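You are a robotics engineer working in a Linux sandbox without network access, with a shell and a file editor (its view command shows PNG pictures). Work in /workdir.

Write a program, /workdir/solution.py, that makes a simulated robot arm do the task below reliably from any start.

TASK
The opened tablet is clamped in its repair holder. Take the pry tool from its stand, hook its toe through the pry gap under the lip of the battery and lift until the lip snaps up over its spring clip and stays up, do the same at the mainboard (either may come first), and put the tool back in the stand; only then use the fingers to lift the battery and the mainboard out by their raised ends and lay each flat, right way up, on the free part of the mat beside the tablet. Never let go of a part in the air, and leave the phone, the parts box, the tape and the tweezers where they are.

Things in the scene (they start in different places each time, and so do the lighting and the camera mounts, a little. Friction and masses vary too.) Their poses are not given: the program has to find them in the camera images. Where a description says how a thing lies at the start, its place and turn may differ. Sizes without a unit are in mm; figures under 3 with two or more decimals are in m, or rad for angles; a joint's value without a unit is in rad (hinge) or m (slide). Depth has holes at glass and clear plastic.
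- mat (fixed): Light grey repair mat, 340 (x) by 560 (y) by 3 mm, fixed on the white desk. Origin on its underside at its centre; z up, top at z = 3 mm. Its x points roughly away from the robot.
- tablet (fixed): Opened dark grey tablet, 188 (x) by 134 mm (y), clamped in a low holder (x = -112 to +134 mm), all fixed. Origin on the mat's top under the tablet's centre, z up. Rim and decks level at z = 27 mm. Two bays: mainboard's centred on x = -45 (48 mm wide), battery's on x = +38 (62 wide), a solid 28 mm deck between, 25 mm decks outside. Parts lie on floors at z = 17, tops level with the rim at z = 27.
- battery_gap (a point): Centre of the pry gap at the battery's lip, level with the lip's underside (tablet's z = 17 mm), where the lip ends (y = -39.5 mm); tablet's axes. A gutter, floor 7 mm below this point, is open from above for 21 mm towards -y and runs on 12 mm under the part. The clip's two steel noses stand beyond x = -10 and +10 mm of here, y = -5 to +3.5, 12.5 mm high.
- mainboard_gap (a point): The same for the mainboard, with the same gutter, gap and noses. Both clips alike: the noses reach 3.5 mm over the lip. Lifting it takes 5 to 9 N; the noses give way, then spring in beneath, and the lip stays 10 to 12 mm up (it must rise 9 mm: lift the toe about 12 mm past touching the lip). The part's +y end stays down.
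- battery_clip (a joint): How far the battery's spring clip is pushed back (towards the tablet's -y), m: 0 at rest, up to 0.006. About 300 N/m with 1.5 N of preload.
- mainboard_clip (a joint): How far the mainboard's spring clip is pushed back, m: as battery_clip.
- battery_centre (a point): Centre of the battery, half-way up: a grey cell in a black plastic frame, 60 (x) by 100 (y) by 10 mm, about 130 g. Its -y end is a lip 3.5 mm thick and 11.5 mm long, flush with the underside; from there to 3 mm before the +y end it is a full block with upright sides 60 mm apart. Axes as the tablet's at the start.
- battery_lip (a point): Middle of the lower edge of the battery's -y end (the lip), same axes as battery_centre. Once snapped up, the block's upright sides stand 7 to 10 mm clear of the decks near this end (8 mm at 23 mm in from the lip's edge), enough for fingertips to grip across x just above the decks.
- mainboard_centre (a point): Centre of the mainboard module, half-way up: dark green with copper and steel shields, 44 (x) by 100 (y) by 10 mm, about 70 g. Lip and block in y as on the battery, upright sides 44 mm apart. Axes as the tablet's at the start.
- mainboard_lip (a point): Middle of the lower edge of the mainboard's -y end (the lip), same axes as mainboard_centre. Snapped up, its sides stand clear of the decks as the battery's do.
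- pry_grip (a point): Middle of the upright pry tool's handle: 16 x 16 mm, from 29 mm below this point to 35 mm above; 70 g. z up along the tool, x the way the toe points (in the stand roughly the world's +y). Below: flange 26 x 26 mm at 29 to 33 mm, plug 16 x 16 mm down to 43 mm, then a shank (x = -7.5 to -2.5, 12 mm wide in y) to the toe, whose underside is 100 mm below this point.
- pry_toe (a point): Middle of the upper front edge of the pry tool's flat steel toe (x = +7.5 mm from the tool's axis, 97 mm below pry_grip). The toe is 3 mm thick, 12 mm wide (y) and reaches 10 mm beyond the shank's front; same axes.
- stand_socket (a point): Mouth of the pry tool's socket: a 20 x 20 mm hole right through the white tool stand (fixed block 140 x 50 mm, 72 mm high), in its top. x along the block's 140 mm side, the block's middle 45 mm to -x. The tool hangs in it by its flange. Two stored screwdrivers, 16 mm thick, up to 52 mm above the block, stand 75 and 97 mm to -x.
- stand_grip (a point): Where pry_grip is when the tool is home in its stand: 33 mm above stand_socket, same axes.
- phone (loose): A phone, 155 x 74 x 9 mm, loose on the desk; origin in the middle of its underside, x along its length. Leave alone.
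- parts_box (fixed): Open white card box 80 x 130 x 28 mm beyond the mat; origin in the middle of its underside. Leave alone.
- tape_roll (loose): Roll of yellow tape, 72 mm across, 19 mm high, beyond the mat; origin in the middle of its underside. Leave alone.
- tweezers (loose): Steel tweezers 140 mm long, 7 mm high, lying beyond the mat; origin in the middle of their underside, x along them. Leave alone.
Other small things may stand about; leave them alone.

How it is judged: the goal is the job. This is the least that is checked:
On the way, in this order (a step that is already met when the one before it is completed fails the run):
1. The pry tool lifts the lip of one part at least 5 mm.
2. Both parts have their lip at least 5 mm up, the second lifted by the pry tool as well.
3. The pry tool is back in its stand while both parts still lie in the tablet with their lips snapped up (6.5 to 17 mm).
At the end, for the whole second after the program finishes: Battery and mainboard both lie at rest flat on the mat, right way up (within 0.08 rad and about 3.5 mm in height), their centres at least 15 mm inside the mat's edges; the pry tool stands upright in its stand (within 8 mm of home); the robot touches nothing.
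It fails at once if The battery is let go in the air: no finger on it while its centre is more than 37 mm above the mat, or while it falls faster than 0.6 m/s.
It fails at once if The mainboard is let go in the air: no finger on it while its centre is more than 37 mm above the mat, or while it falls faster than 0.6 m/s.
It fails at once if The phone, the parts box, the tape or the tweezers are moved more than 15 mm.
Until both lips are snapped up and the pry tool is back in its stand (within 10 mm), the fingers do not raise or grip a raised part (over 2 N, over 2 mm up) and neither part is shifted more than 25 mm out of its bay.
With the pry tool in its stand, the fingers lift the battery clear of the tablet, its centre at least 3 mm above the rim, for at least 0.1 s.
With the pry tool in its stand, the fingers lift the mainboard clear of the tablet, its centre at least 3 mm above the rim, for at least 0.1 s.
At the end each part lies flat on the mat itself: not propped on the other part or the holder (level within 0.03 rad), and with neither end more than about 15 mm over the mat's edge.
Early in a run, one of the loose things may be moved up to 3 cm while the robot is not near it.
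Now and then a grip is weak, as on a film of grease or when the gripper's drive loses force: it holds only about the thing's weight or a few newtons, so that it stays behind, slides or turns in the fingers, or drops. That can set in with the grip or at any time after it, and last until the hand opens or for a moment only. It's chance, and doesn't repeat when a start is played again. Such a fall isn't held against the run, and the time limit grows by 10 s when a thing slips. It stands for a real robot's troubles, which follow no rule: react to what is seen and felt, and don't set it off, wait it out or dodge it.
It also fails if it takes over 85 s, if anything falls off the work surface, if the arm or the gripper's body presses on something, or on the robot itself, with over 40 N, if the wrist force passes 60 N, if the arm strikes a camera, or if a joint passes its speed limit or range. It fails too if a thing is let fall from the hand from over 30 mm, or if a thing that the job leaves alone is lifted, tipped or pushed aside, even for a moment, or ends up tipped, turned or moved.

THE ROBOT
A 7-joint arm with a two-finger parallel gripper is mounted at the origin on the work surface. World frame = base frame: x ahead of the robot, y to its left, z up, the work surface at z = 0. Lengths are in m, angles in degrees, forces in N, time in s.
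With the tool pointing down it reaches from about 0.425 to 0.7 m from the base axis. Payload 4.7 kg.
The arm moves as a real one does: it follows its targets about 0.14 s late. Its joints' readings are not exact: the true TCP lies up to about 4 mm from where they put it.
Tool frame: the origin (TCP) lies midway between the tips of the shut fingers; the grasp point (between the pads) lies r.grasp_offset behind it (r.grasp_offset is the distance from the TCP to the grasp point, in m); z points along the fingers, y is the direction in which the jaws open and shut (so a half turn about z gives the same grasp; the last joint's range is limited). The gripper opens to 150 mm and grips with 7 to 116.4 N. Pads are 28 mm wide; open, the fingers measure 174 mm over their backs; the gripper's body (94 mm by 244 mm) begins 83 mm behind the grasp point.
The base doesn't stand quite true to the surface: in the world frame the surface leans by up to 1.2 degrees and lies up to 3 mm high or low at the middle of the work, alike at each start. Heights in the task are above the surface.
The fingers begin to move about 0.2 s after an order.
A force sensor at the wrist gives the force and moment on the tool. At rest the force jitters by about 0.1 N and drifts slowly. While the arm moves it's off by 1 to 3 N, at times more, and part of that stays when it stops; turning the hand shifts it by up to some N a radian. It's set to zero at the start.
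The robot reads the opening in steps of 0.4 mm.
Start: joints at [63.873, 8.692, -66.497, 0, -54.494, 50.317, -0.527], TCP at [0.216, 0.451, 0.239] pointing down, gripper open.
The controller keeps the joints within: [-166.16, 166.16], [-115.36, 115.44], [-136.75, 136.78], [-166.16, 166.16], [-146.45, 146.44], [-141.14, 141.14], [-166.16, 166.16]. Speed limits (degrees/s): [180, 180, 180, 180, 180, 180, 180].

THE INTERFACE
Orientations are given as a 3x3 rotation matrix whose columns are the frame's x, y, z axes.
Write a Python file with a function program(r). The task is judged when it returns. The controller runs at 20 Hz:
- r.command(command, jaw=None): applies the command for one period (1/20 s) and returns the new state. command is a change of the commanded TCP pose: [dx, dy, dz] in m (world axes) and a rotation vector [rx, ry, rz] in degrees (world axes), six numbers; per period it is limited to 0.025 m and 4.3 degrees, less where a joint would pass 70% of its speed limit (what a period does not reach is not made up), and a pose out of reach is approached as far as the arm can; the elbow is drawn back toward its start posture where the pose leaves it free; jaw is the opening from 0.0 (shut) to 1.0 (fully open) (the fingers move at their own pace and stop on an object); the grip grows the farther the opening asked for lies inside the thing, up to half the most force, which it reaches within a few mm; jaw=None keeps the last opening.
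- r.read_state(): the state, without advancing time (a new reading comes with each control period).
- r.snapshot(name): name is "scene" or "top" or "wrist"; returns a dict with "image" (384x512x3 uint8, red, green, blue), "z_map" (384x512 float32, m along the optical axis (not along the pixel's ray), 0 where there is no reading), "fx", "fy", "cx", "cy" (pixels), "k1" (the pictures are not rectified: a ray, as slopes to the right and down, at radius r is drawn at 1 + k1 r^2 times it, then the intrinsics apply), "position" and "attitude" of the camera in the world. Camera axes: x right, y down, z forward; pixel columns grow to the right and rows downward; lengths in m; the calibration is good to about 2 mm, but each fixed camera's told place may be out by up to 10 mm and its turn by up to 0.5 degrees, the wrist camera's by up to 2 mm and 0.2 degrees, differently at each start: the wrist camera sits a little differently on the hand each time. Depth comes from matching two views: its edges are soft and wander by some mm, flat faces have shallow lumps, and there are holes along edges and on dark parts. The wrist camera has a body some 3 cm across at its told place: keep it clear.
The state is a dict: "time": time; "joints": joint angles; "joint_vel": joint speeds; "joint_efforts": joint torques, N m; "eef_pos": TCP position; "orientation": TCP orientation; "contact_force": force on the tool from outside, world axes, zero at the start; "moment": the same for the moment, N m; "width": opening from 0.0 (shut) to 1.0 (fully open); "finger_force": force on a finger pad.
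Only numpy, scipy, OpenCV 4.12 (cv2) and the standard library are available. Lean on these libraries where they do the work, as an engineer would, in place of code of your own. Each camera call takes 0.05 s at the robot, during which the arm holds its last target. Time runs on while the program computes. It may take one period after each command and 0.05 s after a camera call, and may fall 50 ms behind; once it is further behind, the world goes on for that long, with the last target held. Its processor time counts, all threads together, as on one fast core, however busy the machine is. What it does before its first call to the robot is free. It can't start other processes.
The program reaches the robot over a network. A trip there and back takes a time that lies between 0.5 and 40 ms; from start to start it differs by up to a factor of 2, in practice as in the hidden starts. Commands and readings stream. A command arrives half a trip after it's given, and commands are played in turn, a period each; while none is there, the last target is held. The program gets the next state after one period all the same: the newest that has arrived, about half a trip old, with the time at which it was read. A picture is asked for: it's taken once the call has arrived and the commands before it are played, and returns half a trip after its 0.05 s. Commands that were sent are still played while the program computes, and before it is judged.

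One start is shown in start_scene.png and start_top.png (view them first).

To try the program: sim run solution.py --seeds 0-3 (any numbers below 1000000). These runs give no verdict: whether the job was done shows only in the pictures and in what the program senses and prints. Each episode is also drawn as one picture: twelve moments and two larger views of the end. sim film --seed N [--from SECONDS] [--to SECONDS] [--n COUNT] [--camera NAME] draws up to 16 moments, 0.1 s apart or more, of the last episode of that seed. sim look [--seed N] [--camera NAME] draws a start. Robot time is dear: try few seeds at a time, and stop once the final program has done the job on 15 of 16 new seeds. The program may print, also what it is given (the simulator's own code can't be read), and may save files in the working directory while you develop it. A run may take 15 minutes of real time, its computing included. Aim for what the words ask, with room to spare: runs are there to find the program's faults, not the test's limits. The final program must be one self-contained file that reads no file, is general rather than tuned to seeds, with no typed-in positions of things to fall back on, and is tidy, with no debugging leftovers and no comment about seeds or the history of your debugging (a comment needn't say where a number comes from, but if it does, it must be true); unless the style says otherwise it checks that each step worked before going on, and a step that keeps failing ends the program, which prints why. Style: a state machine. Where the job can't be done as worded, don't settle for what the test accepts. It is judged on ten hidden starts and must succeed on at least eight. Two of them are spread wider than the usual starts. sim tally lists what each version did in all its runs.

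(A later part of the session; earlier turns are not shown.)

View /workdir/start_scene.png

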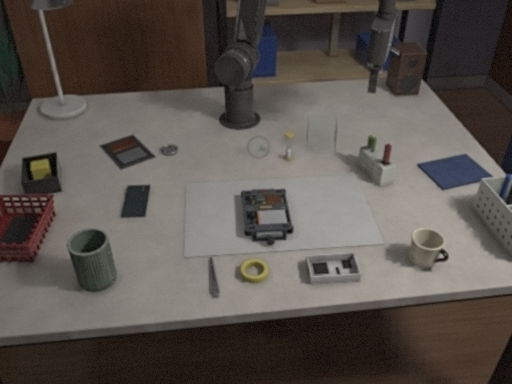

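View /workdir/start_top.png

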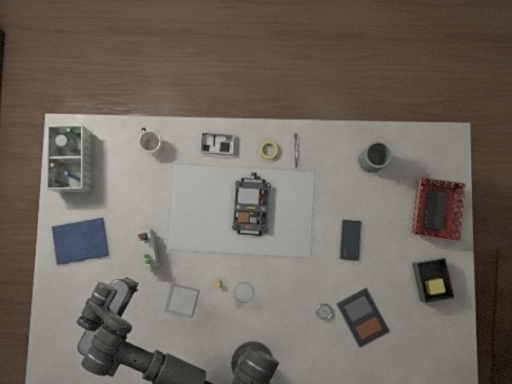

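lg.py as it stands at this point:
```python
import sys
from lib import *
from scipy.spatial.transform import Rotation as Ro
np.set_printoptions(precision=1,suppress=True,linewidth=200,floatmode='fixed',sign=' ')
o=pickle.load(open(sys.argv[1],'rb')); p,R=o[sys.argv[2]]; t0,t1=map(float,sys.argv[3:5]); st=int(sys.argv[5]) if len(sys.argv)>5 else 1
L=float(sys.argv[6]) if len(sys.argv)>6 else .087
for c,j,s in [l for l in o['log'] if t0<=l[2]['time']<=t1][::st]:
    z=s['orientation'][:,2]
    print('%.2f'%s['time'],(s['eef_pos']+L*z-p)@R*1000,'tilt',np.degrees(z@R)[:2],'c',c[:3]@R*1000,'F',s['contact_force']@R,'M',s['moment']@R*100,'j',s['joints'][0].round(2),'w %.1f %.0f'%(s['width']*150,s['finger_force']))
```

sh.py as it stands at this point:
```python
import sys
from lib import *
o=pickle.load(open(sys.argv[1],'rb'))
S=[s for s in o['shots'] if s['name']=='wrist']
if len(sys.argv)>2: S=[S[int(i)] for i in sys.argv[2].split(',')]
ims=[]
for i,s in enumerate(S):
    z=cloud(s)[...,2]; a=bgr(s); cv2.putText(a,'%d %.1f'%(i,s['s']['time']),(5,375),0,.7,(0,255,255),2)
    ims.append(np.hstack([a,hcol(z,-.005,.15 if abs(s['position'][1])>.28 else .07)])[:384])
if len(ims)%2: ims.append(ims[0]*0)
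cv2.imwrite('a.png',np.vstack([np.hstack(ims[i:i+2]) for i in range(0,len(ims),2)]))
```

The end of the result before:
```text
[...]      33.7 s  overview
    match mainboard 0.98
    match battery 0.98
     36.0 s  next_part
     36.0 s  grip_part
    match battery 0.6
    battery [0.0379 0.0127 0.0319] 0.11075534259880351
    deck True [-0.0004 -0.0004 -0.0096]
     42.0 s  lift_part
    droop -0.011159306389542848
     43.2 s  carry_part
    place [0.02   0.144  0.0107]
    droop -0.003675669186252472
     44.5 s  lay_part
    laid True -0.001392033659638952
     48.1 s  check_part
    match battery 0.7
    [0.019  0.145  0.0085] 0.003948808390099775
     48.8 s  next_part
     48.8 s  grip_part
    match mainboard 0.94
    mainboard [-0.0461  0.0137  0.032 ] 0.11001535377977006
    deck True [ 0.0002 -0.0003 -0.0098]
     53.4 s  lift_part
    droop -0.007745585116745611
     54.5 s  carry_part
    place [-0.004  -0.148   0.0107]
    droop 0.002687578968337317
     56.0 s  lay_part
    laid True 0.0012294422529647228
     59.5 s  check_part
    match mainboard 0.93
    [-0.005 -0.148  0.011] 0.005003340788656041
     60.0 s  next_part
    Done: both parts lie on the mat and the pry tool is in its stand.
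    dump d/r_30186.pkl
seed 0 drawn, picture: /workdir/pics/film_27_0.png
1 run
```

View /workdir/pics/film_27_0.png

```bash
cd /workdir; python3 lg.py d/r_30186.pkl tablet 10.6 15 2; echo; python3 lg.py d/r_30186.pkl tablet 19.9 23.6 2; echo;  python3 lg.py d/r_30186.pkl tablet 39 48 3 0; python3 sh.py d/r_30186.pkl 9,10,11,12,13,14,15,16
```

View /workdir/a.png

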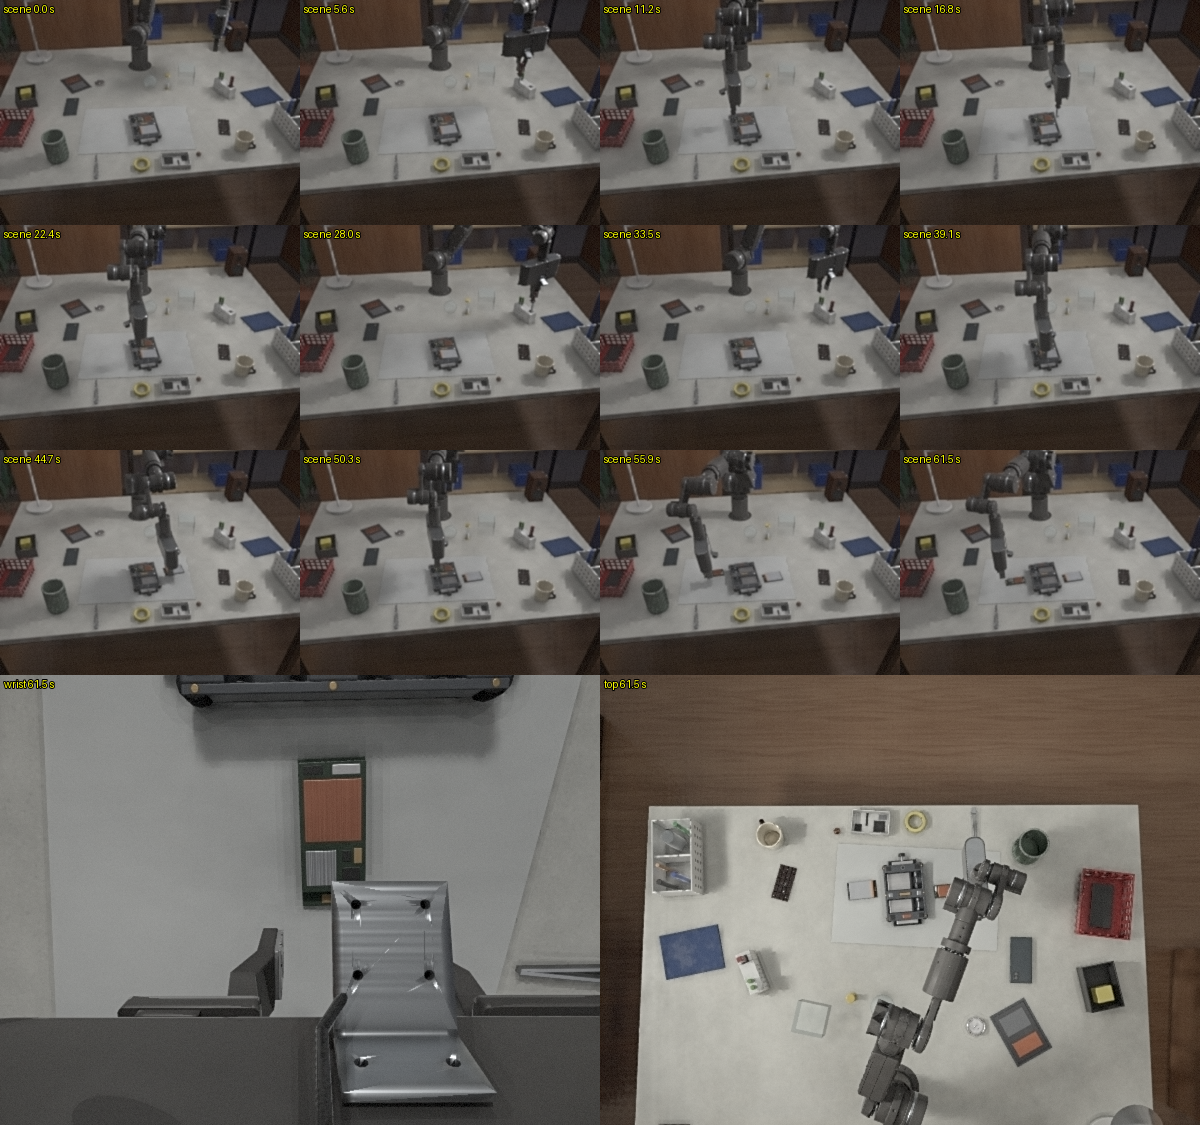

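```text
10.63 [-45.0 -50.6  18.4] tilt [ 0.0  0.0] c [-0.0  0.0 -1.1] F [ 0.1 -2.2  2.5] M [-0.6 -0.3  2.6] j -8.7 w 15.7 58
10.73 [-45.0 -50.7  16.2] tilt [ 0.0  0.0] c [-0.0  0.0 -1.0] F [-0.1 -1.9  2.2] M [-1.0  0.3  1.6] j -8.7 w 15.7 58
10.83 [-45.0 -50.7  14.1] tilt [-0.0  0.0] c [ 0.0 -0.0 -0.3] F [-0.5 -1.8  2.1] M [-0.7  0.3  1.6] j -8.7 w 15.7 58
10.93 [-45.2 -50.6  12.6] tilt [-0.0  0.0] c [ 0.0  0.0  0.0] F [-0.2 -1.8  1.7] M [-0.1 -0.4  2.3] j -8.7 w 15.7 58
11.03 [-45.0 -50.7  12.1] tilt [-0.0  0.0] c [-0.0  0.4 -0.0] F [-0.3 -1.7  2.1] M [-0.6 -0.9  1.9] j -8.7 w 15.7 58
11.13 [-45.0 -50.7  11.9] tilt [ 0.0  0.0] c [ 0.0  0.9 -0.0] F [-0.2 -1.9  2.0] M [-1.1 -0.3  2.6] j -8.7 w 15.7 58
11.23 [-45.2 -50.6  11.5] tilt [-0.0  0.0] c [ 0.0  0.9 -0.0] F [-0.4 -1.3  2.0] M [-1.2  0.4  1.7] j -8.7 w 15.7 58
11.33 [-45.5 -50.0  10.9] tilt [-0.0  0.0] c [ 0.0  0.9 -0.0] F [-0.8 -1.9  1.9] M [-2.3  0.8  2.3] j -8.64 w 15.7 58
11.43 [-45.3 -49.0  10.6] tilt [-0.0  0.0] c [-0.0  0.9 -0.0] F [-0.7 -2.5  5.0] M [-24.3  10.1   2.0] j -8.54 w 15.7 58
11.53 [-44.9 -48.0  10.6] tilt [-0.0  0.0] c [ 0.0  0.9  0.0] F [-0.9 -2.4  7.9] M [-28.5  11.0   2.7] j -8.45 w 15.7 58
11.63 [-44.7 -47.4  10.6] tilt [ 0.0 -0.1] c [ 0.0  0.3 -0.0] F [-1.1 -3.8  9.4] M [-45.9  11.4   2.4] j -8.35 w 15.7 58
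11.73 [-44.2 -45.3  10.6] tilt [ 0.0 -0.0] c [ 0.0 -0.0 -0.0] F [ 0.2 -2.2  8.9] M [-29.4   4.0   2.7] j -8.19 w 15.7 58
11.83 [-44.1 -44.9  10.6] tilt [ 0.1 -0.0] c [ 0.0  0.0  0.0] F [-0.5 -3.0  8.6] M [-41.3   6.8   2.4] j -8.14 w 15.7 58
11.93 [-44.1 -44.7  10.6] tilt [ 0.1 -0.0] c [ 0.0  0.0  0.0] F [-0.2 -2.8  8.7] M [-36.7   6.8   3.1] j -8.13 w 15.7 58
12.03 [-44.1 -44.7  10.6] tilt [ 0.1 -0.0] c [ 0.0  0.0  0.0] F [-0.3 -3.0  8.6] M [-39.9   8.4   1.9] j -8.12 w 15.7 58
12.13 [-44.1 -44.7  10.6] tilt [ 0.1 -0.0] c [ 0.0  0.0  0.0] F [-0.5 -2.9  8.5] M [-40.6   9.3   2.1] j -8.13 w 15.7 58
12.23 [-44.1 -44.7  10.5] tilt [ 0.1 -0.0] c [ 0.0  0.0  0.0] F [-0.4 -2.7  8.7] M [-40.2  11.0   2.3] j -8.13 w 15.7 58
12.33 [-44.1 -44.7  10.6] tilt [ 0.1 -0.0] c [ 0.0  0.0  0.0] F [-0.3 -2.7  8.9] M [-39.7  11.2   2.6] j -8.13 w 15.7 58
12.43 [-44.1 -44.7  10.6] tilt [ 0.1 -0.0] c [ 0.0  0.0  0.0] F [-0.6 -2.7  8.8] M [-40.0  12.1   2.1] j -8.12 w 15.7 58
12.53 [-44.1 -44.7  10.6] tilt [ 0.1 -0.0] c [ 0.0 -0.1  0.0] F [-0.5 -2.7  8.8] M [-39.8  12.4   3.0] j -8.12 w 15.7 58
12.63 [-44.0 -44.7  10.6] tilt [ 0.1 -0.0] c [ 0.0 -0.5  0.0] F [-0.6 -2.7  9.0] M [-39.6  13.0   2.9] j -8.13 w 15.7 58
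12.73 [-44.0 -44.7  10.6] tilt [ 0.1 -0.0] c [ 0.0 -0.7 -0.0] F [-0.7 -2.7  8.7] M [-40.1  12.4   2.3] j -8.13 w 15.7 58
12.83 [-44.1 -44.7  10.6] tilt [ 0.1 -0.0] c [ 0.0 -0.7  0.0] F [-0.6 -2.8  9.0] M [-38.8  11.7   2.0] j -8.13 w 15.7 58
12.93 [-44.1 -44.9  10.6] tilt [ 0.1 -0.0] c [ 0.0 -0.7 -0.0] F [-0.4 -1.8  8.8] M [-8.2  4.7  2.0] j -8.15 w 15.7 58
13.03 [-44.1 -45.3  10.6] tilt [ 0.1 -0.0] c [ 0.0 -0.7 -0.0] F [ 0.0 -0.8  9.0] M [31.1 -5.7  2.7] j -8.2 w 15.7 58
13.13 [-44.1 -45.1  10.6] tilt [ 0.1 -0.0] c [ 0.0 -0.7  0.0] F [-0.3 -1.4  9.2] M [ 0.1  2.3  2.0] j -8.17 w 15.7 58
13.23 [-44.1 -45.2  10.6] tilt [ 0.1 -0.0] c [-0.0 -0.7 -0.0] F [-0.1 -1.1  8.8] M [13.1 -0.4  1.5] j -8.19 w 15.7 58
13.33 [-44.1 -45.3  10.6] tilt [ 0.1 -0.0] c [-0.0 -0.3 -0.0] F [-0.3 -1.1  8.8] M [19.0 -0.4  2.2] j -8.2 w 15.7 58
13.43 [-44.1 -45.2  10.6] tilt [ 0.1 -0.0] c [-0.0 -0.0  0.0] F [-0.7 -1.2  9.1] M [ 2.9  3.0  1.4] j -8.18 w 15.7 58
13.53 [-44.1 -45.3  10.6] tilt [ 0.1 -0.0] c [ 0.0  0.0  0.0] F [-0.4 -0.8  8.8] M [18.9 -0.5  2.3] j -8.2 w 15.7 58
13.63 [-44.1 -45.2  10.6] tilt [ 0.1 -0.0] c [ 0.0  0.0  0.0] F [-0.5 -1.1  8.9] M [ 10.4   2.0   2.4] j -8.19 w 15.7 58
13.73 [-44.1 -45.2  10.6] tilt [ 0.1 -0.0] c [ 0.0  0.0  0.0] F [-0.4 -1.2  9.0] M [ 8.2  2.1  2.1] j -8.19 w 15.7 58
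13.83 [-44.1 -45.2  10.6] tilt [ 0.1 -0.0] c [ 0.0  0.0  0.0] F [-0.6 -1.2  8.8] M [ 9.0  1.8  2.2] j -8.19 w 15.7 58
13.93 [-44.1 -45.2  10.6] tilt [ 0.1 -0.0] c [ 0.0  0.0  0.0] F [-0.4 -1.0  9.1] M [ 9.5  1.7  1.9] j -8.19 w 15.7 58
14.03 [-44.1 -45.2  10.6] tilt [ 0.1 -0.0] c [ 0.0  0.0  0.8] F [-0.5 -1.1  9.0] M [ 9.4  1.9  2.2] j -8.19 w 15.7 58
14.13 [-44.1 -45.2  10.6] tilt [ 0.1 -0.0] c [-0.0 -0.0  3.1] F [-0.3 -1.2  8.8] M [ 9.7  1.6  1.9] j -8.19 w 15.7 58
14.23 [-44.5 -45.2  11.1] tilt [-0.0  0.0] c [ 0.0 -0.0  4.8] F [-0.2 -1.4  0.2] M [ 2.4 -3.9  2.6] j -8.19 w 15.7 58
14.33 [-46.0 -45.5  18.0] tilt [-0.3  0.1] c [ 0.0 -0.0  5.0] F [-0.5 -1.4 -0.2] M [ 8.0 -3.2  2.1] j -8.26 w 15.7 58
14.43 [-45.8 -47.0  27.4] tilt [-0.3  0.1] c [ 0.0  0.1  4.9] F [-0.7 -1.1  0.8] M [ 1.5  1.9  1.9] j -8.39 w 15.7 58
14.53 [-45.0 -49.0  38.5] tilt [-0.2  0.0] c [ 0.3  1.5  3.4] F [ 0.2 -1.4  2.5] M [-3.1  0.2  2.6] j -8.56 w 15.7 58
14.63 [-44.5 -50.3  48.8] tilt [-0.0  0.0] c [ 0.7  3.8  1.1] F [-0.2 -2.2  2.4] M [-1.8 -1.6  2.2] j -8.67 w 15.7 58
14.73 [-44.5 -50.8  55.1] tilt [ 0.0 -0.0] c [ 0.9  4.9  0.1] F [-0.5 -1.9  3.0] M [-2.0  0.1  1.7] j -8.72 w 15.7 58
14.83 [-44.7 -48.5  57.2] tilt [-0.1 -0.4] c [ 0.9  4.9 -0.0] F [-2.0 -3.4  1.5] M [-20.8   6.0   2.0] j -8.13 w 15.7 58
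14.93 [-41.3 -30.3  57.6] tilt [-0.0  0.1] c [ 0.9  4.9 -0.0] F [-0.2 -0.8  1.7] M [14.3 -4.3  1.8] j -6.86 w 15.7 58

19.91 [ 37.6 -50.6  17.4] tilt [-0.1  0.0] c [-0.0  0.0 -1.1] F [-0.4 -1.8  2.2] M [-0.3 -0.6  2.0] j -7.16 w 15.7 58
20.01 [ 37.6 -50.7  15.3] tilt [-0.1  0.0] c [ 0.0 -0.0 -1.1] F [-0.4 -1.4  2.0] M [-0.6 -0.8  2.0] j -7.16 w 15.7 58
20.11 [ 37.7 -50.7  13.2] tilt [-0.1  0.0] c [ 0.0 -0.0 -0.9] F [ 0.2 -2.0  2.2] M [-0.6  0.4  2.8] j -7.16 w 15.7 58
20.21 [ 37.7 -50.7  11.4] tilt [-0.1  0.0] c [ 0.0  0.0 -0.1] F [-0.5 -1.4  2.2] M [-0.1 -0.3  2.4] j -7.16 w 15.7 58
20.31 [ 37.8 -50.7  10.8] tilt [-0.0 -0.0] c [ 0.0 -0.0  1.3] F [-0.4 -1.0  2.4] M [ 3.5  0.5  2.2] j -7.16 w 15.7 58
20.41 [ 37.9 -50.7  10.9] tilt [-0.0 -0.0] c [-0.0  0.1  0.0] F [-0.5 -1.5  2.2] M [-1.8  1.5  2.6] j -7.16 w 15.7 58
20.51 [ 37.9 -50.7  11.0] tilt [-0.0 -0.0] c [-0.0  0.8  0.1] F [-0.1 -1.7  1.9] M [-2.6  0.0  2.2] j -7.16 w 15.7 58
20.61 [ 38.1 -50.3  11.3] tilt [ 0.0 -0.0] c [ 0.0  0.9  0.1] F [-0.0 -1.6  2.3] M [-0.9  2.0  3.1] j -7.12 w 15.7 58
20.71 [ 38.5 -49.3  11.4] tilt [ 0.1 -0.0] c [-0.0  0.9  0.1] F [-0.1 -1.8  1.5] M [-3.4  0.1  1.5] j -7.03 w 15.7 58
20.81 [ 38.8 -47.1  11.4] tilt [ 0.1 -0.0] c [ 0.0  0.9  0.1] F [-0.8 -1.6  2.1] M [ 0.4  1.3  2.0] j -6.85 w 15.7 58
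20.91 [ 39.1 -45.2  11.7] tilt [ 0.1 -0.0] c [ 0.0  0.9  0.1] F [-0.4 -1.8  1.7] M [-0.4  0.3  2.6] j -6.69 w 15.7 58
21.01 [ 39.4 -43.4  11.9] tilt [ 0.2 -0.1] c [ 0.0  0.7  0.0] F [-0.7 -1.4  2.0] M [ 0.3  0.1  1.9] j -6.54 w 15.7 58
21.11 [ 39.0 -41.3  11.9] tilt [ 0.1 -0.0] c [ 0.0  0.1  0.0] F [ 0.2 -1.4  2.6] M [ 2.6  1.7  2.0] j -6.41 w 15.7 58
21.21 [ 38.7 -39.9  11.8] tilt [ 0.1  0.0] c [-0.0  0.0  0.1] F [-0.3 -1.7  2.4] M [ 1.0  0.2  1.9] j -6.31 w 15.7 58
21.31 [ 38.5 -39.3  11.9] tilt [ 0.0  0.0] c [-0.0  0.0  0.8] F [-0.5 -1.4  1.9] M [ 0.9  0.4  2.6] j -6.26 w 15.7 58
21.41 [ 38.2 -39.2  11.9] tilt [ 0.0  0.0] c [-0.0  0.0  0.9] F [-0.5 -1.1  2.5] M [-1.0  0.7  1.6] j -6.26 w 15.7 58
21.51 [ 38.0 -39.1  11.9] tilt [-0.0  0.0] c [-0.0 -0.0  0.9] F [-0.1 -1.2  2.0] M [ 0.4 -4.2  2.0] j -6.25 w 15.7 58
21.61 [ 36.1 -38.8  12.1] tilt [-0.3  0.1] c [-0.0  0.0  0.9] F [-0.6 -1.2  1.4] M [-0.7  3.0  1.9] j -6.26 w 15.7 58
21.71 [ 35.7 -38.7  14.4] tilt [-0.3  0.1] c [-0.0 -0.0  0.9] F [-0.8 -1.6  1.6] M [-0.2  2.5  1.7] j -6.26 w 15.7 58
21.81 [ 36.4 -38.7  16.9] tilt [-0.2  0.1] c [-0.0  0.0  0.9] F [-0.2 -1.1 -1.4] M [ 1.3 -0.2  1.7] j -6.25 w 15.7 58
21.91 [ 36.5 -38.8  18.9] tilt [-0.2  0.1] c [-0.0  0.0  0.9] F [-0.3 -1.4 -1.5] M [ 5.3  3.0  1.8] j -6.25 w 15.7 58
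22.01 [ 36.9 -38.9  22.6] tilt [-0.2  0.1] c [-0.0  0.0  0.9] F [-0.5 -1.0  2.2] M [ 0.0  3.6  2.0] j -6.25 w 15.7 58
22.11 [ 38.2 -39.0  25.5] tilt [ 0.0  0.0] c [-0.0  0.0  0.3] F [-0.0 -1.7  1.9] M [ 0.6 -0.7  2.4] j -6.25 w 15.7 58
22.21 [ 38.2 -39.1  26.5] tilt [ 0.0  0.0] c [ 0.0  0.0  0.0] F [-0.1 -1.6  1.1] M [ 0.3  0.1  2.4] j -6.25 w 15.7 58
22.31 [ 38.3 -39.1  27.0] tilt [ 0.0  0.0] c [-0.0 -0.6  0.1] F [-0.2 -1.4  1.4] M [ 0.4 -0.3  2.3] j -6.25 w 15.7 58
22.41 [ 38.2 -39.2  27.3] tilt [ 0.0  0.0] c [-0.0 -1.2  0.2] F [-0.2 -1.2  1.1] M [ 1.9 -0.0  2.2] j -6.27 w 15.7 58
22.51 [ 38.4 -40.0  28.3] tilt [ 0.1  0.0] c [ 0.0 -1.2  0.2] F [-0.4 -1.1  1.6] M [ 1.9  0.9  1.5] j -6.33 w 15.7 58
22.61 [ 38.6 -41.3  29.6] tilt [ 0.1  0.0] c [ 0.0 -1.2  0.2] F [-1.1 -1.4  1.7] M [ 1.2  0.8  2.1] j -6.44 w 15.7 58
22.71 [ 38.7 -43.3  31.1] tilt [ 0.2 -0.0] c [ 0.0 -1.2  0.2] F [ 0.2 -1.3  1.5] M [ 1.2 -0.3  2.0] j -6.59 w 15.7 58
22.81 [ 38.6 -45.8  31.8] tilt [ 0.2  0.0] c [ 0.0 -0.7  0.1] F [-0.2 -1.1  1.9] M [ 2.4 -2.7  2.3] j -6.8 w 15.7 58
22.91 [ 37.5 -48.7  30.6] tilt [ 0.0  0.0] c [ 0.0 -0.0  0.0] F [-0.8 -1.1  2.7] M [-1.2  4.2  2.0] j -7.05 w 15.7 58
23.01 [ 37.5 -51.7  29.9] tilt [ 0.0  0.0] c [ 0.0  0.0  0.0] F [-0.8 -1.1  2.3] M [-2.0 -0.7  1.9] j -7.29 w 15.7 58
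23.11 [ 37.3 -54.0  29.4] tilt [-0.0  0.0] c [ 0.0 -0.0  0.4] F [-0.6 -1.5  2.2] M [-1.7 -0.4  2.6] j -7.48 w 15.7 58
23.21 [ 36.9 -55.8  29.3] tilt [-0.0  0.1] c [-0.0 -0.1  3.7] F [-0.5 -1.1  1.6] M [-0.5 -0.2  1.5] j -7.63 w 15.7 58
23.31 [ 36.2 -56.9  32.2] tilt [-0.1  0.1] c [-0.4  0.9  7.2] F [-0.8 -1.2  0.5] M [-1.5  0.6  2.0] j -7.74 w 15.7 58
23.41 [ 36.7 -57.7  41.8] tilt [-0.0  0.0] c [-2.1  4.8  4.5] F [-0.7 -3.5  2.7] M [-18.9   4.0   1.5] j -7.78 w 15.7 58
23.51 [ 38.7 -52.5  49.5] tilt [ 0.3 -0.0] c [-3.6  8.4  0.6] F [ 2.4 -2.0  1.0] M [-18.2 -31.1   3.3] j -7.34 w 15.7 58

39.02 [ 37.2 -17.8  38.5] tilt [ 0.1 -0.1] c [ 0.0  0.0  0.0] F [-0.9 -0.5  2.7] M [-10.3   4.4   0.8] j -4.46 w 76.1 0
39.17 [ 37.8 -14.5  38.4] tilt [ 0.1 -0.0] c [ 0.0  0.0  0.0] F [-1.3  1.7  2.7] M [ 8.0  2.1  0.5] j -4.19 w 76.1 0
39.33 [ 38.3 -12.4  38.3] tilt [ 0.2 -0.1] c [ 0.0  0.0  0.0] F [-1.1  1.2  2.6] M [ 5.0  2.4  0.3] j -4.01 w 76.1 0
39.48 [ 38.5 -11.6  38.3] tilt [ 0.2 -0.1] c [ 0.0  0.0  0.0] F [-1.0  1.2  3.1] M [ 6.0  2.3  0.0] j -3.94 w 76.1 0
39.62 [ 38.2 -11.8  37.5] tilt [ 0.1 -0.0] c [ 0.0  0.0  0.0] F [-0.3  1.3  2.8] M [ 5.9  2.2  0.3] j -3.97 w 76.1 0
39.77 [ 37.9 -13.1  37.1] tilt [ 0.1 -0.0] c [ 0.0  0.0  0.0] F [-1.2  0.8  3.2] M [ 4.6  3.1  0.3] j -4.07 w 76.1 0
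39.92 [ 38.0 -13.9  36.9] tilt [ 0.1 -0.0] c [ 0.0  0.0  0.0] F [-0.5  1.0  3.2] M [ 4.5 -0.2  1.0] j -4.14 w 76.1 0
40.08 [ 37.3 -14.2  36.6] tilt [ 0.0 -0.0] c [-0.0  0.0 -0.6] F [-1.2  1.1  2.8] M [ 5.0  2.1  0.7] j -4.17 w 76.1 0
40.23 [ 37.8 -14.3  36.2] tilt [ 0.1 -0.0] c [-0.0  0.0 -0.6] F [-0.9  1.1  2.9] M [ 4.9  1.1  0.6] j -4.17 w 76.1 0
40.38 [ 37.3 -14.2  34.1] tilt [ 0.0 -0.0] c [-0.0  0.0 -0.6] F [-1.1  1.1  2.9] M [ 5.2  2.2  0.2] j -4.17 w 76.1 0
40.52 [ 36.9 -14.2  31.9] tilt [-0.1 -0.0] c [-0.0  0.0 -0.6] F [-0.7  0.9  3.3] M [ 4.8  1.8  0.2] j -4.17 w 76.1 0
40.67 [ 36.5 -14.2  29.9] tilt [-0.1 -0.0] c [-0.0 -0.0 -0.6] F [-0.9  0.7  2.8] M [ 5.5  1.1 -0.2] j -4.17 w 76.1 0
40.83 [ 36.2 -14.1  27.9] tilt [-0.1 -0.0] c [-0.0  0.0 -0.6] F [-1.0  1.2  2.8] M [ 5.1  2.0  0.0] j -4.17 w 76.1 0
40.98 [ 36.5 -14.2  26.0] tilt [-0.1 -0.0] c [ 0.0 -0.0 -0.6] F [-0.8  0.6  2.9] M [ 4.2  0.3  0.2] j -4.17 w 76.1 0
41.12 [ 36.8 -14.3  25.2] tilt [-0.1 -0.0] c [ 0.0  0.0 -0.4] F [-1.2  1.2  7.5] M [ 1.3  8.2  0.1] j -4.17 w 76.1 2
41.27 [ 36.8 -14.3  25.2] tilt [-0.1 -0.0] c [ 0.0  0.0  1.0] F [-0.9  1.0  9.2] M [-0.2  6.4  0.7] j -4.17 w 76.1 3
41.42 [ 36.8 -14.3  25.2] tilt [-0.1 -0.0] c [ 0.0 -0.0  1.0] F [-0.7  1.1  9.2] M [-1.0  6.5  1.0] j -4.17 w 76.1 3
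41.58 [ 36.8 -14.3  25.2] tilt [-0.1 -0.0] c [-0.0  0.0 -5.7] F [-0.7  0.9  8.6] M [-1.4 -1.0  0.5] j -4.17 w 76.1 3
41.73 [ 36.8 -14.3  25.2] tilt [-0.1 -0.0] c [ 0.0  0.0  0.0] F [-0.8  0.9  8.8] M [-1.5 -2.0  0.9] j -4.17 w 76.1 3
41.88 [ 36.8 -14.3  25.2] tilt [-0.1 -0.0] c [ 0.0  0.0  0.0] F [-0.6  1.1  8.7] M [ 0.5  0.1  0.5] j -4.17 w 65.5 3
42.02 [ 36.8 -14.4  25.2] tilt [-0.1 -0.0] c [ 0.0  0.0  0.0] F [-0.8  1.0  8.7] M [ 3.5 -0.2  6.8] j -4.19 w 59.7 59
42.17 [ 36.8 -14.4  25.2] tilt [-0.1 -0.0] c [ 0.0 -0.0  1.9] F [-0.7  0.6  9.0] M [-7.3  3.5  6.0] j -4.18 w 59.7 59
42.33 [ 36.8 -14.4  25.2] tilt [-0.1 -0.0] c [ 0.0  0.0  2.2] F [-0.6  0.5  8.0] M [-9.1 -3.1  5.5] j -4.18 w 59.7 59
42.48 [ 36.5 -14.4  26.9] tilt [-0.2 -0.0] c [ 0.0 -0.0  2.2] F [ 1.5 -0.1  0.1] M [-10.0 -57.2   0.7] j -4.19 w 59.7 58
42.62 [ 35.1 -14.5  35.7] tilt [-0.4  0.0] c [-0.0  0.0  2.0] F [-0.6  0.7  1.6] M [ 1.9 -0.8  0.7] j -4.23 w 59.7 58
42.77 [ 36.5 -14.7  45.6] tilt [-0.2 -0.0] c [ 0.0 -0.0  0.1] F [-0.0  0.7  1.8] M [ 1.5 -0.2  0.8] j -4.23 w 59.7 58
42.92 [ 36.9 -14.7  49.3] tilt [-0.1 -0.0] c [ 0.0  0.0  0.0] F [-1.1  0.9  1.5] M [ 1.5  1.5  0.3] j -4.23 w 59.7 58
43.08 [ 36.8 -14.7  49.9] tilt [-0.1 -0.0] c [ 0.0  0.0  0.0] F [-0.7  0.9  1.7] M [ 2.4  1.3  0.1] j -4.23 w 59.7 58
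43.29 [ 37.1 -14.3  50.4] tilt [-0.0  0.0] c [ 0.0  0.1 -0.2] F [-1.0  0.6  1.7] M [ 0.1  2.5 -0.4] j -4.23 w 59.7 58
43.44 [ 37.8 -10.3  51.6] tilt [ 0.1  0.8] c [-0.3  2.7 -0.7] F [-1.1 -0.1  0.9] M [-8.4  4.5 -0.6] j -4.36 w 59.7 58
43.59 [39.1 -5.8 54.3] tilt [ 0.5  3.3] c [-1.1  8.1 -0.4] F [ 0.4  0.7  1.9] M [-10.8 -10.0  -0.4] j -5.58 w 59.7 58
43.74 [36.6 -2.5 53.0] tilt [ 0.4  4.9] c [-1.4  9.9 -0.1] F [ 1.2  0.4  4.1] M [-11.7 -25.0  -2.7] j -6.34 w 59.7 58
43.89 [ 30.7  32.1  47.2] tilt [-0.1  6.0] c [-1.4  9.9 -0.1] F [-1.0  1.1  1.9] M [-19.5   3.2   0.3] j -4.22 w 59.7 58
44.04 [ 27.1  66.5  47.0] tilt [-0.1  6.2] c [-1.3  9.1 -0.1] F [-0.9  0.2  2.7] M [-19.9   0.8  -0.2] j -1.53 w 59.7 58
44.19 [ 22.7  99.2  46.4] tilt [-0.2  6.3] c [-0.6  4.1 -0.0] F [ 1.0  1.1  2.0] M [-19.6   1.4  -0.0] j 1.16 w 59.7 58
44.34 [  19.6  123.8   46.5] tilt [-0.3  6.9] c [-0.0  0.2 -0.0] F [-2.3  5.2  1.6] M [ 29.1   5.6   1.6] j 2.85 w 59.7 58
44.57 [  19.2  122.0   46.0] tilt [-0.2  6.5] c [ 0.0 -0.0 -0.4] F [-1.1  1.1  1.6] M [-21.4   2.4   0.1] j 2.92 w 59.7 58
44.72 [  19.3  121.1   45.0] tilt [-0.1  6.4] c [ 0.0 -0.0 -3.0] F [-0.6  1.0  1.9] M [-17.3   0.9   0.7] j 2.91 w 59.7 58
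44.87 [  18.6  119.4   40.7] tilt [-0.1  6.3] c [ 0.0 -0.0 -3.0] F [-1.1  0.7  1.5] M [-21.9   1.0   0.1] j 2.8 w 59.7 58
45.02 [  19.4  118.4   32.6] tilt [ 0.0  6.3] c [ 0.0 -0.0 -3.0] F [-0.1  0.6  3.0] M [-20.4  -0.7   0.2] j 2.74 w 59.7 58
45.17 [  19.4  118.0   21.7] tilt [-0.1  6.3] c [ 0.0 -0.0 -3.0] F [-1.2  0.2  1.8] M [-21.6   1.6   0.7] j 2.73 w 59.7 58
45.32 [  19.5  117.7   12.0] tilt [-0.2  6.3] c [ 0.0 -0.0 -0.4] F [-0.6  1.4  0.9] M [-20.5   0.4   0.1] j 2.73 w 59.7 58
45.47 [  19.5  117.6    7.7] tilt [-0.2  6.3] c [ 0.0  0.0  0.0] F [-1.2  0.6  1.3] M [-21.0   2.1  -0.0] j 2.73 w 59.7 58
45.62 [  20.1  117.6    7.3] tilt [-0.1  6.3] c [ 0.0 -0.0 -0.5] F [-1.0  0.8  1.9] M [-20.6   2.1   0.4] j 2.73 w 59.7 58
45.77 [  20.1  117.6    6.2] tilt [-0.1  6.3] c [ 0.0 -0.0 -0.6] F [-1.2  1.2  2.0] M [-21.0   2.1   0.0] j 2.73 w 59.7 58
45.92 [  20.0  117.6    4.3] tilt [-0.1  6.3] c [ 0.0 -0.0 -0.6] F [-1.0  1.3  1.8] M [-19.6   1.5   0.4] j 2.73 w 59.7 58
46.07 [  20.0  117.5    2.5] tilt [-0.1  6.3] c [ 0.0 -0.0 -0.6] F [-0.9  0.9  1.7] M [-20.7   1.3  -0.0] j 2.72 w 59.7 58
46.22 [  20.0  117.5    0.7] tilt [-0.1  6.3] c [ 0.0 -0.0 -0.6] F [-0.6  0.6  2.1] M [-20.9   1.3   0.3] j 2.72 w 59.7 58
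46.37 [ 20.1 117.4  -0.4] tilt [-0.1  6.3] c [-0.0  0.0  2.9] F [-0.8  0.7  6.0] M [-19.6  13.5   1.5] j 2.72 w 59.7 58
46.52 [ 20.1 117.4  -0.4] tilt [-0.1  6.3] c [ 0.0  0.0  0.0] F [-1.0  0.6  5.6] M [-19.0  10.7   0.5] j 2.72 w 59.7 58
46.67 [ 20.1 117.4  -0.4] tilt [-0.1  6.3] c [-0.0  0.0  1.0] F [-1.0  0.7  5.8] M [-16.5  10.9   0.6] j 2.72 w 59.7 58
46.82 [ 20.1 117.4  -0.4] tilt [-0.1  6.3] c [ 0.0  0.0  0.0] F [-0.9  0.8  5.6] M [-16.0  11.1   0.0] j 2.72 w 59.7 58
46.97 [ 20.1 117.4  -0.4] tilt [-0.1  6.3] c [ 0.0  0.0  0.0] F [-1.0  0.7  5.6] M [-16.7  10.5   1.3] j 2.72 w 59.7 58
47.12 [ 19.9 117.4  -0.7] tilt [-0.2  6.3] c [ 0.0  0.0  0.0] F [-1.1  0.9  3.0] M [-13.5   2.7   0.3] j 2.72 w 73.9 0
47.27 [ 20.0 117.4  -0.8] tilt [-0.1  6.3] c [ 0.0  0.0  0.0] F [-1.3  1.0  2.7] M [-14.1   4.9   0.8] j 2.72 w 75.7 0
47.42 [ 20.4 117.4  -0.8] tilt [-0.1  6.3] c [ 0.0 -0.0  1.6] F [-0.5  1.0  3.0] M [-15.1  -0.6   0.7] j 2.72 w 76.1 0
47.57 [ 19.0 115.7  -1.2] tilt [-0.3  5.9] c [ 0.0 -0.1  8.4] F [-1.0  1.1  2.3] M [-1.9 -7.2  1.3] j 2.81 w 76.1 0
47.72 [  14.2  104.9   14.8] tilt [-1.1  3.2] c [ 0.0 -3.3  8.0] F [-0.9  0.5  1.5] M [-20.0   7.1   0.6] j 3.64 w 76.1 0
47.87 [  19.7  111.3   41.9] tilt [-0.2  1.2] c [ 0.0 -6.0  3.5] F [ 1.2  0.9  2.0] M [-3.3 -2.1 -0.2] j 5.45 w 76.1 0
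```

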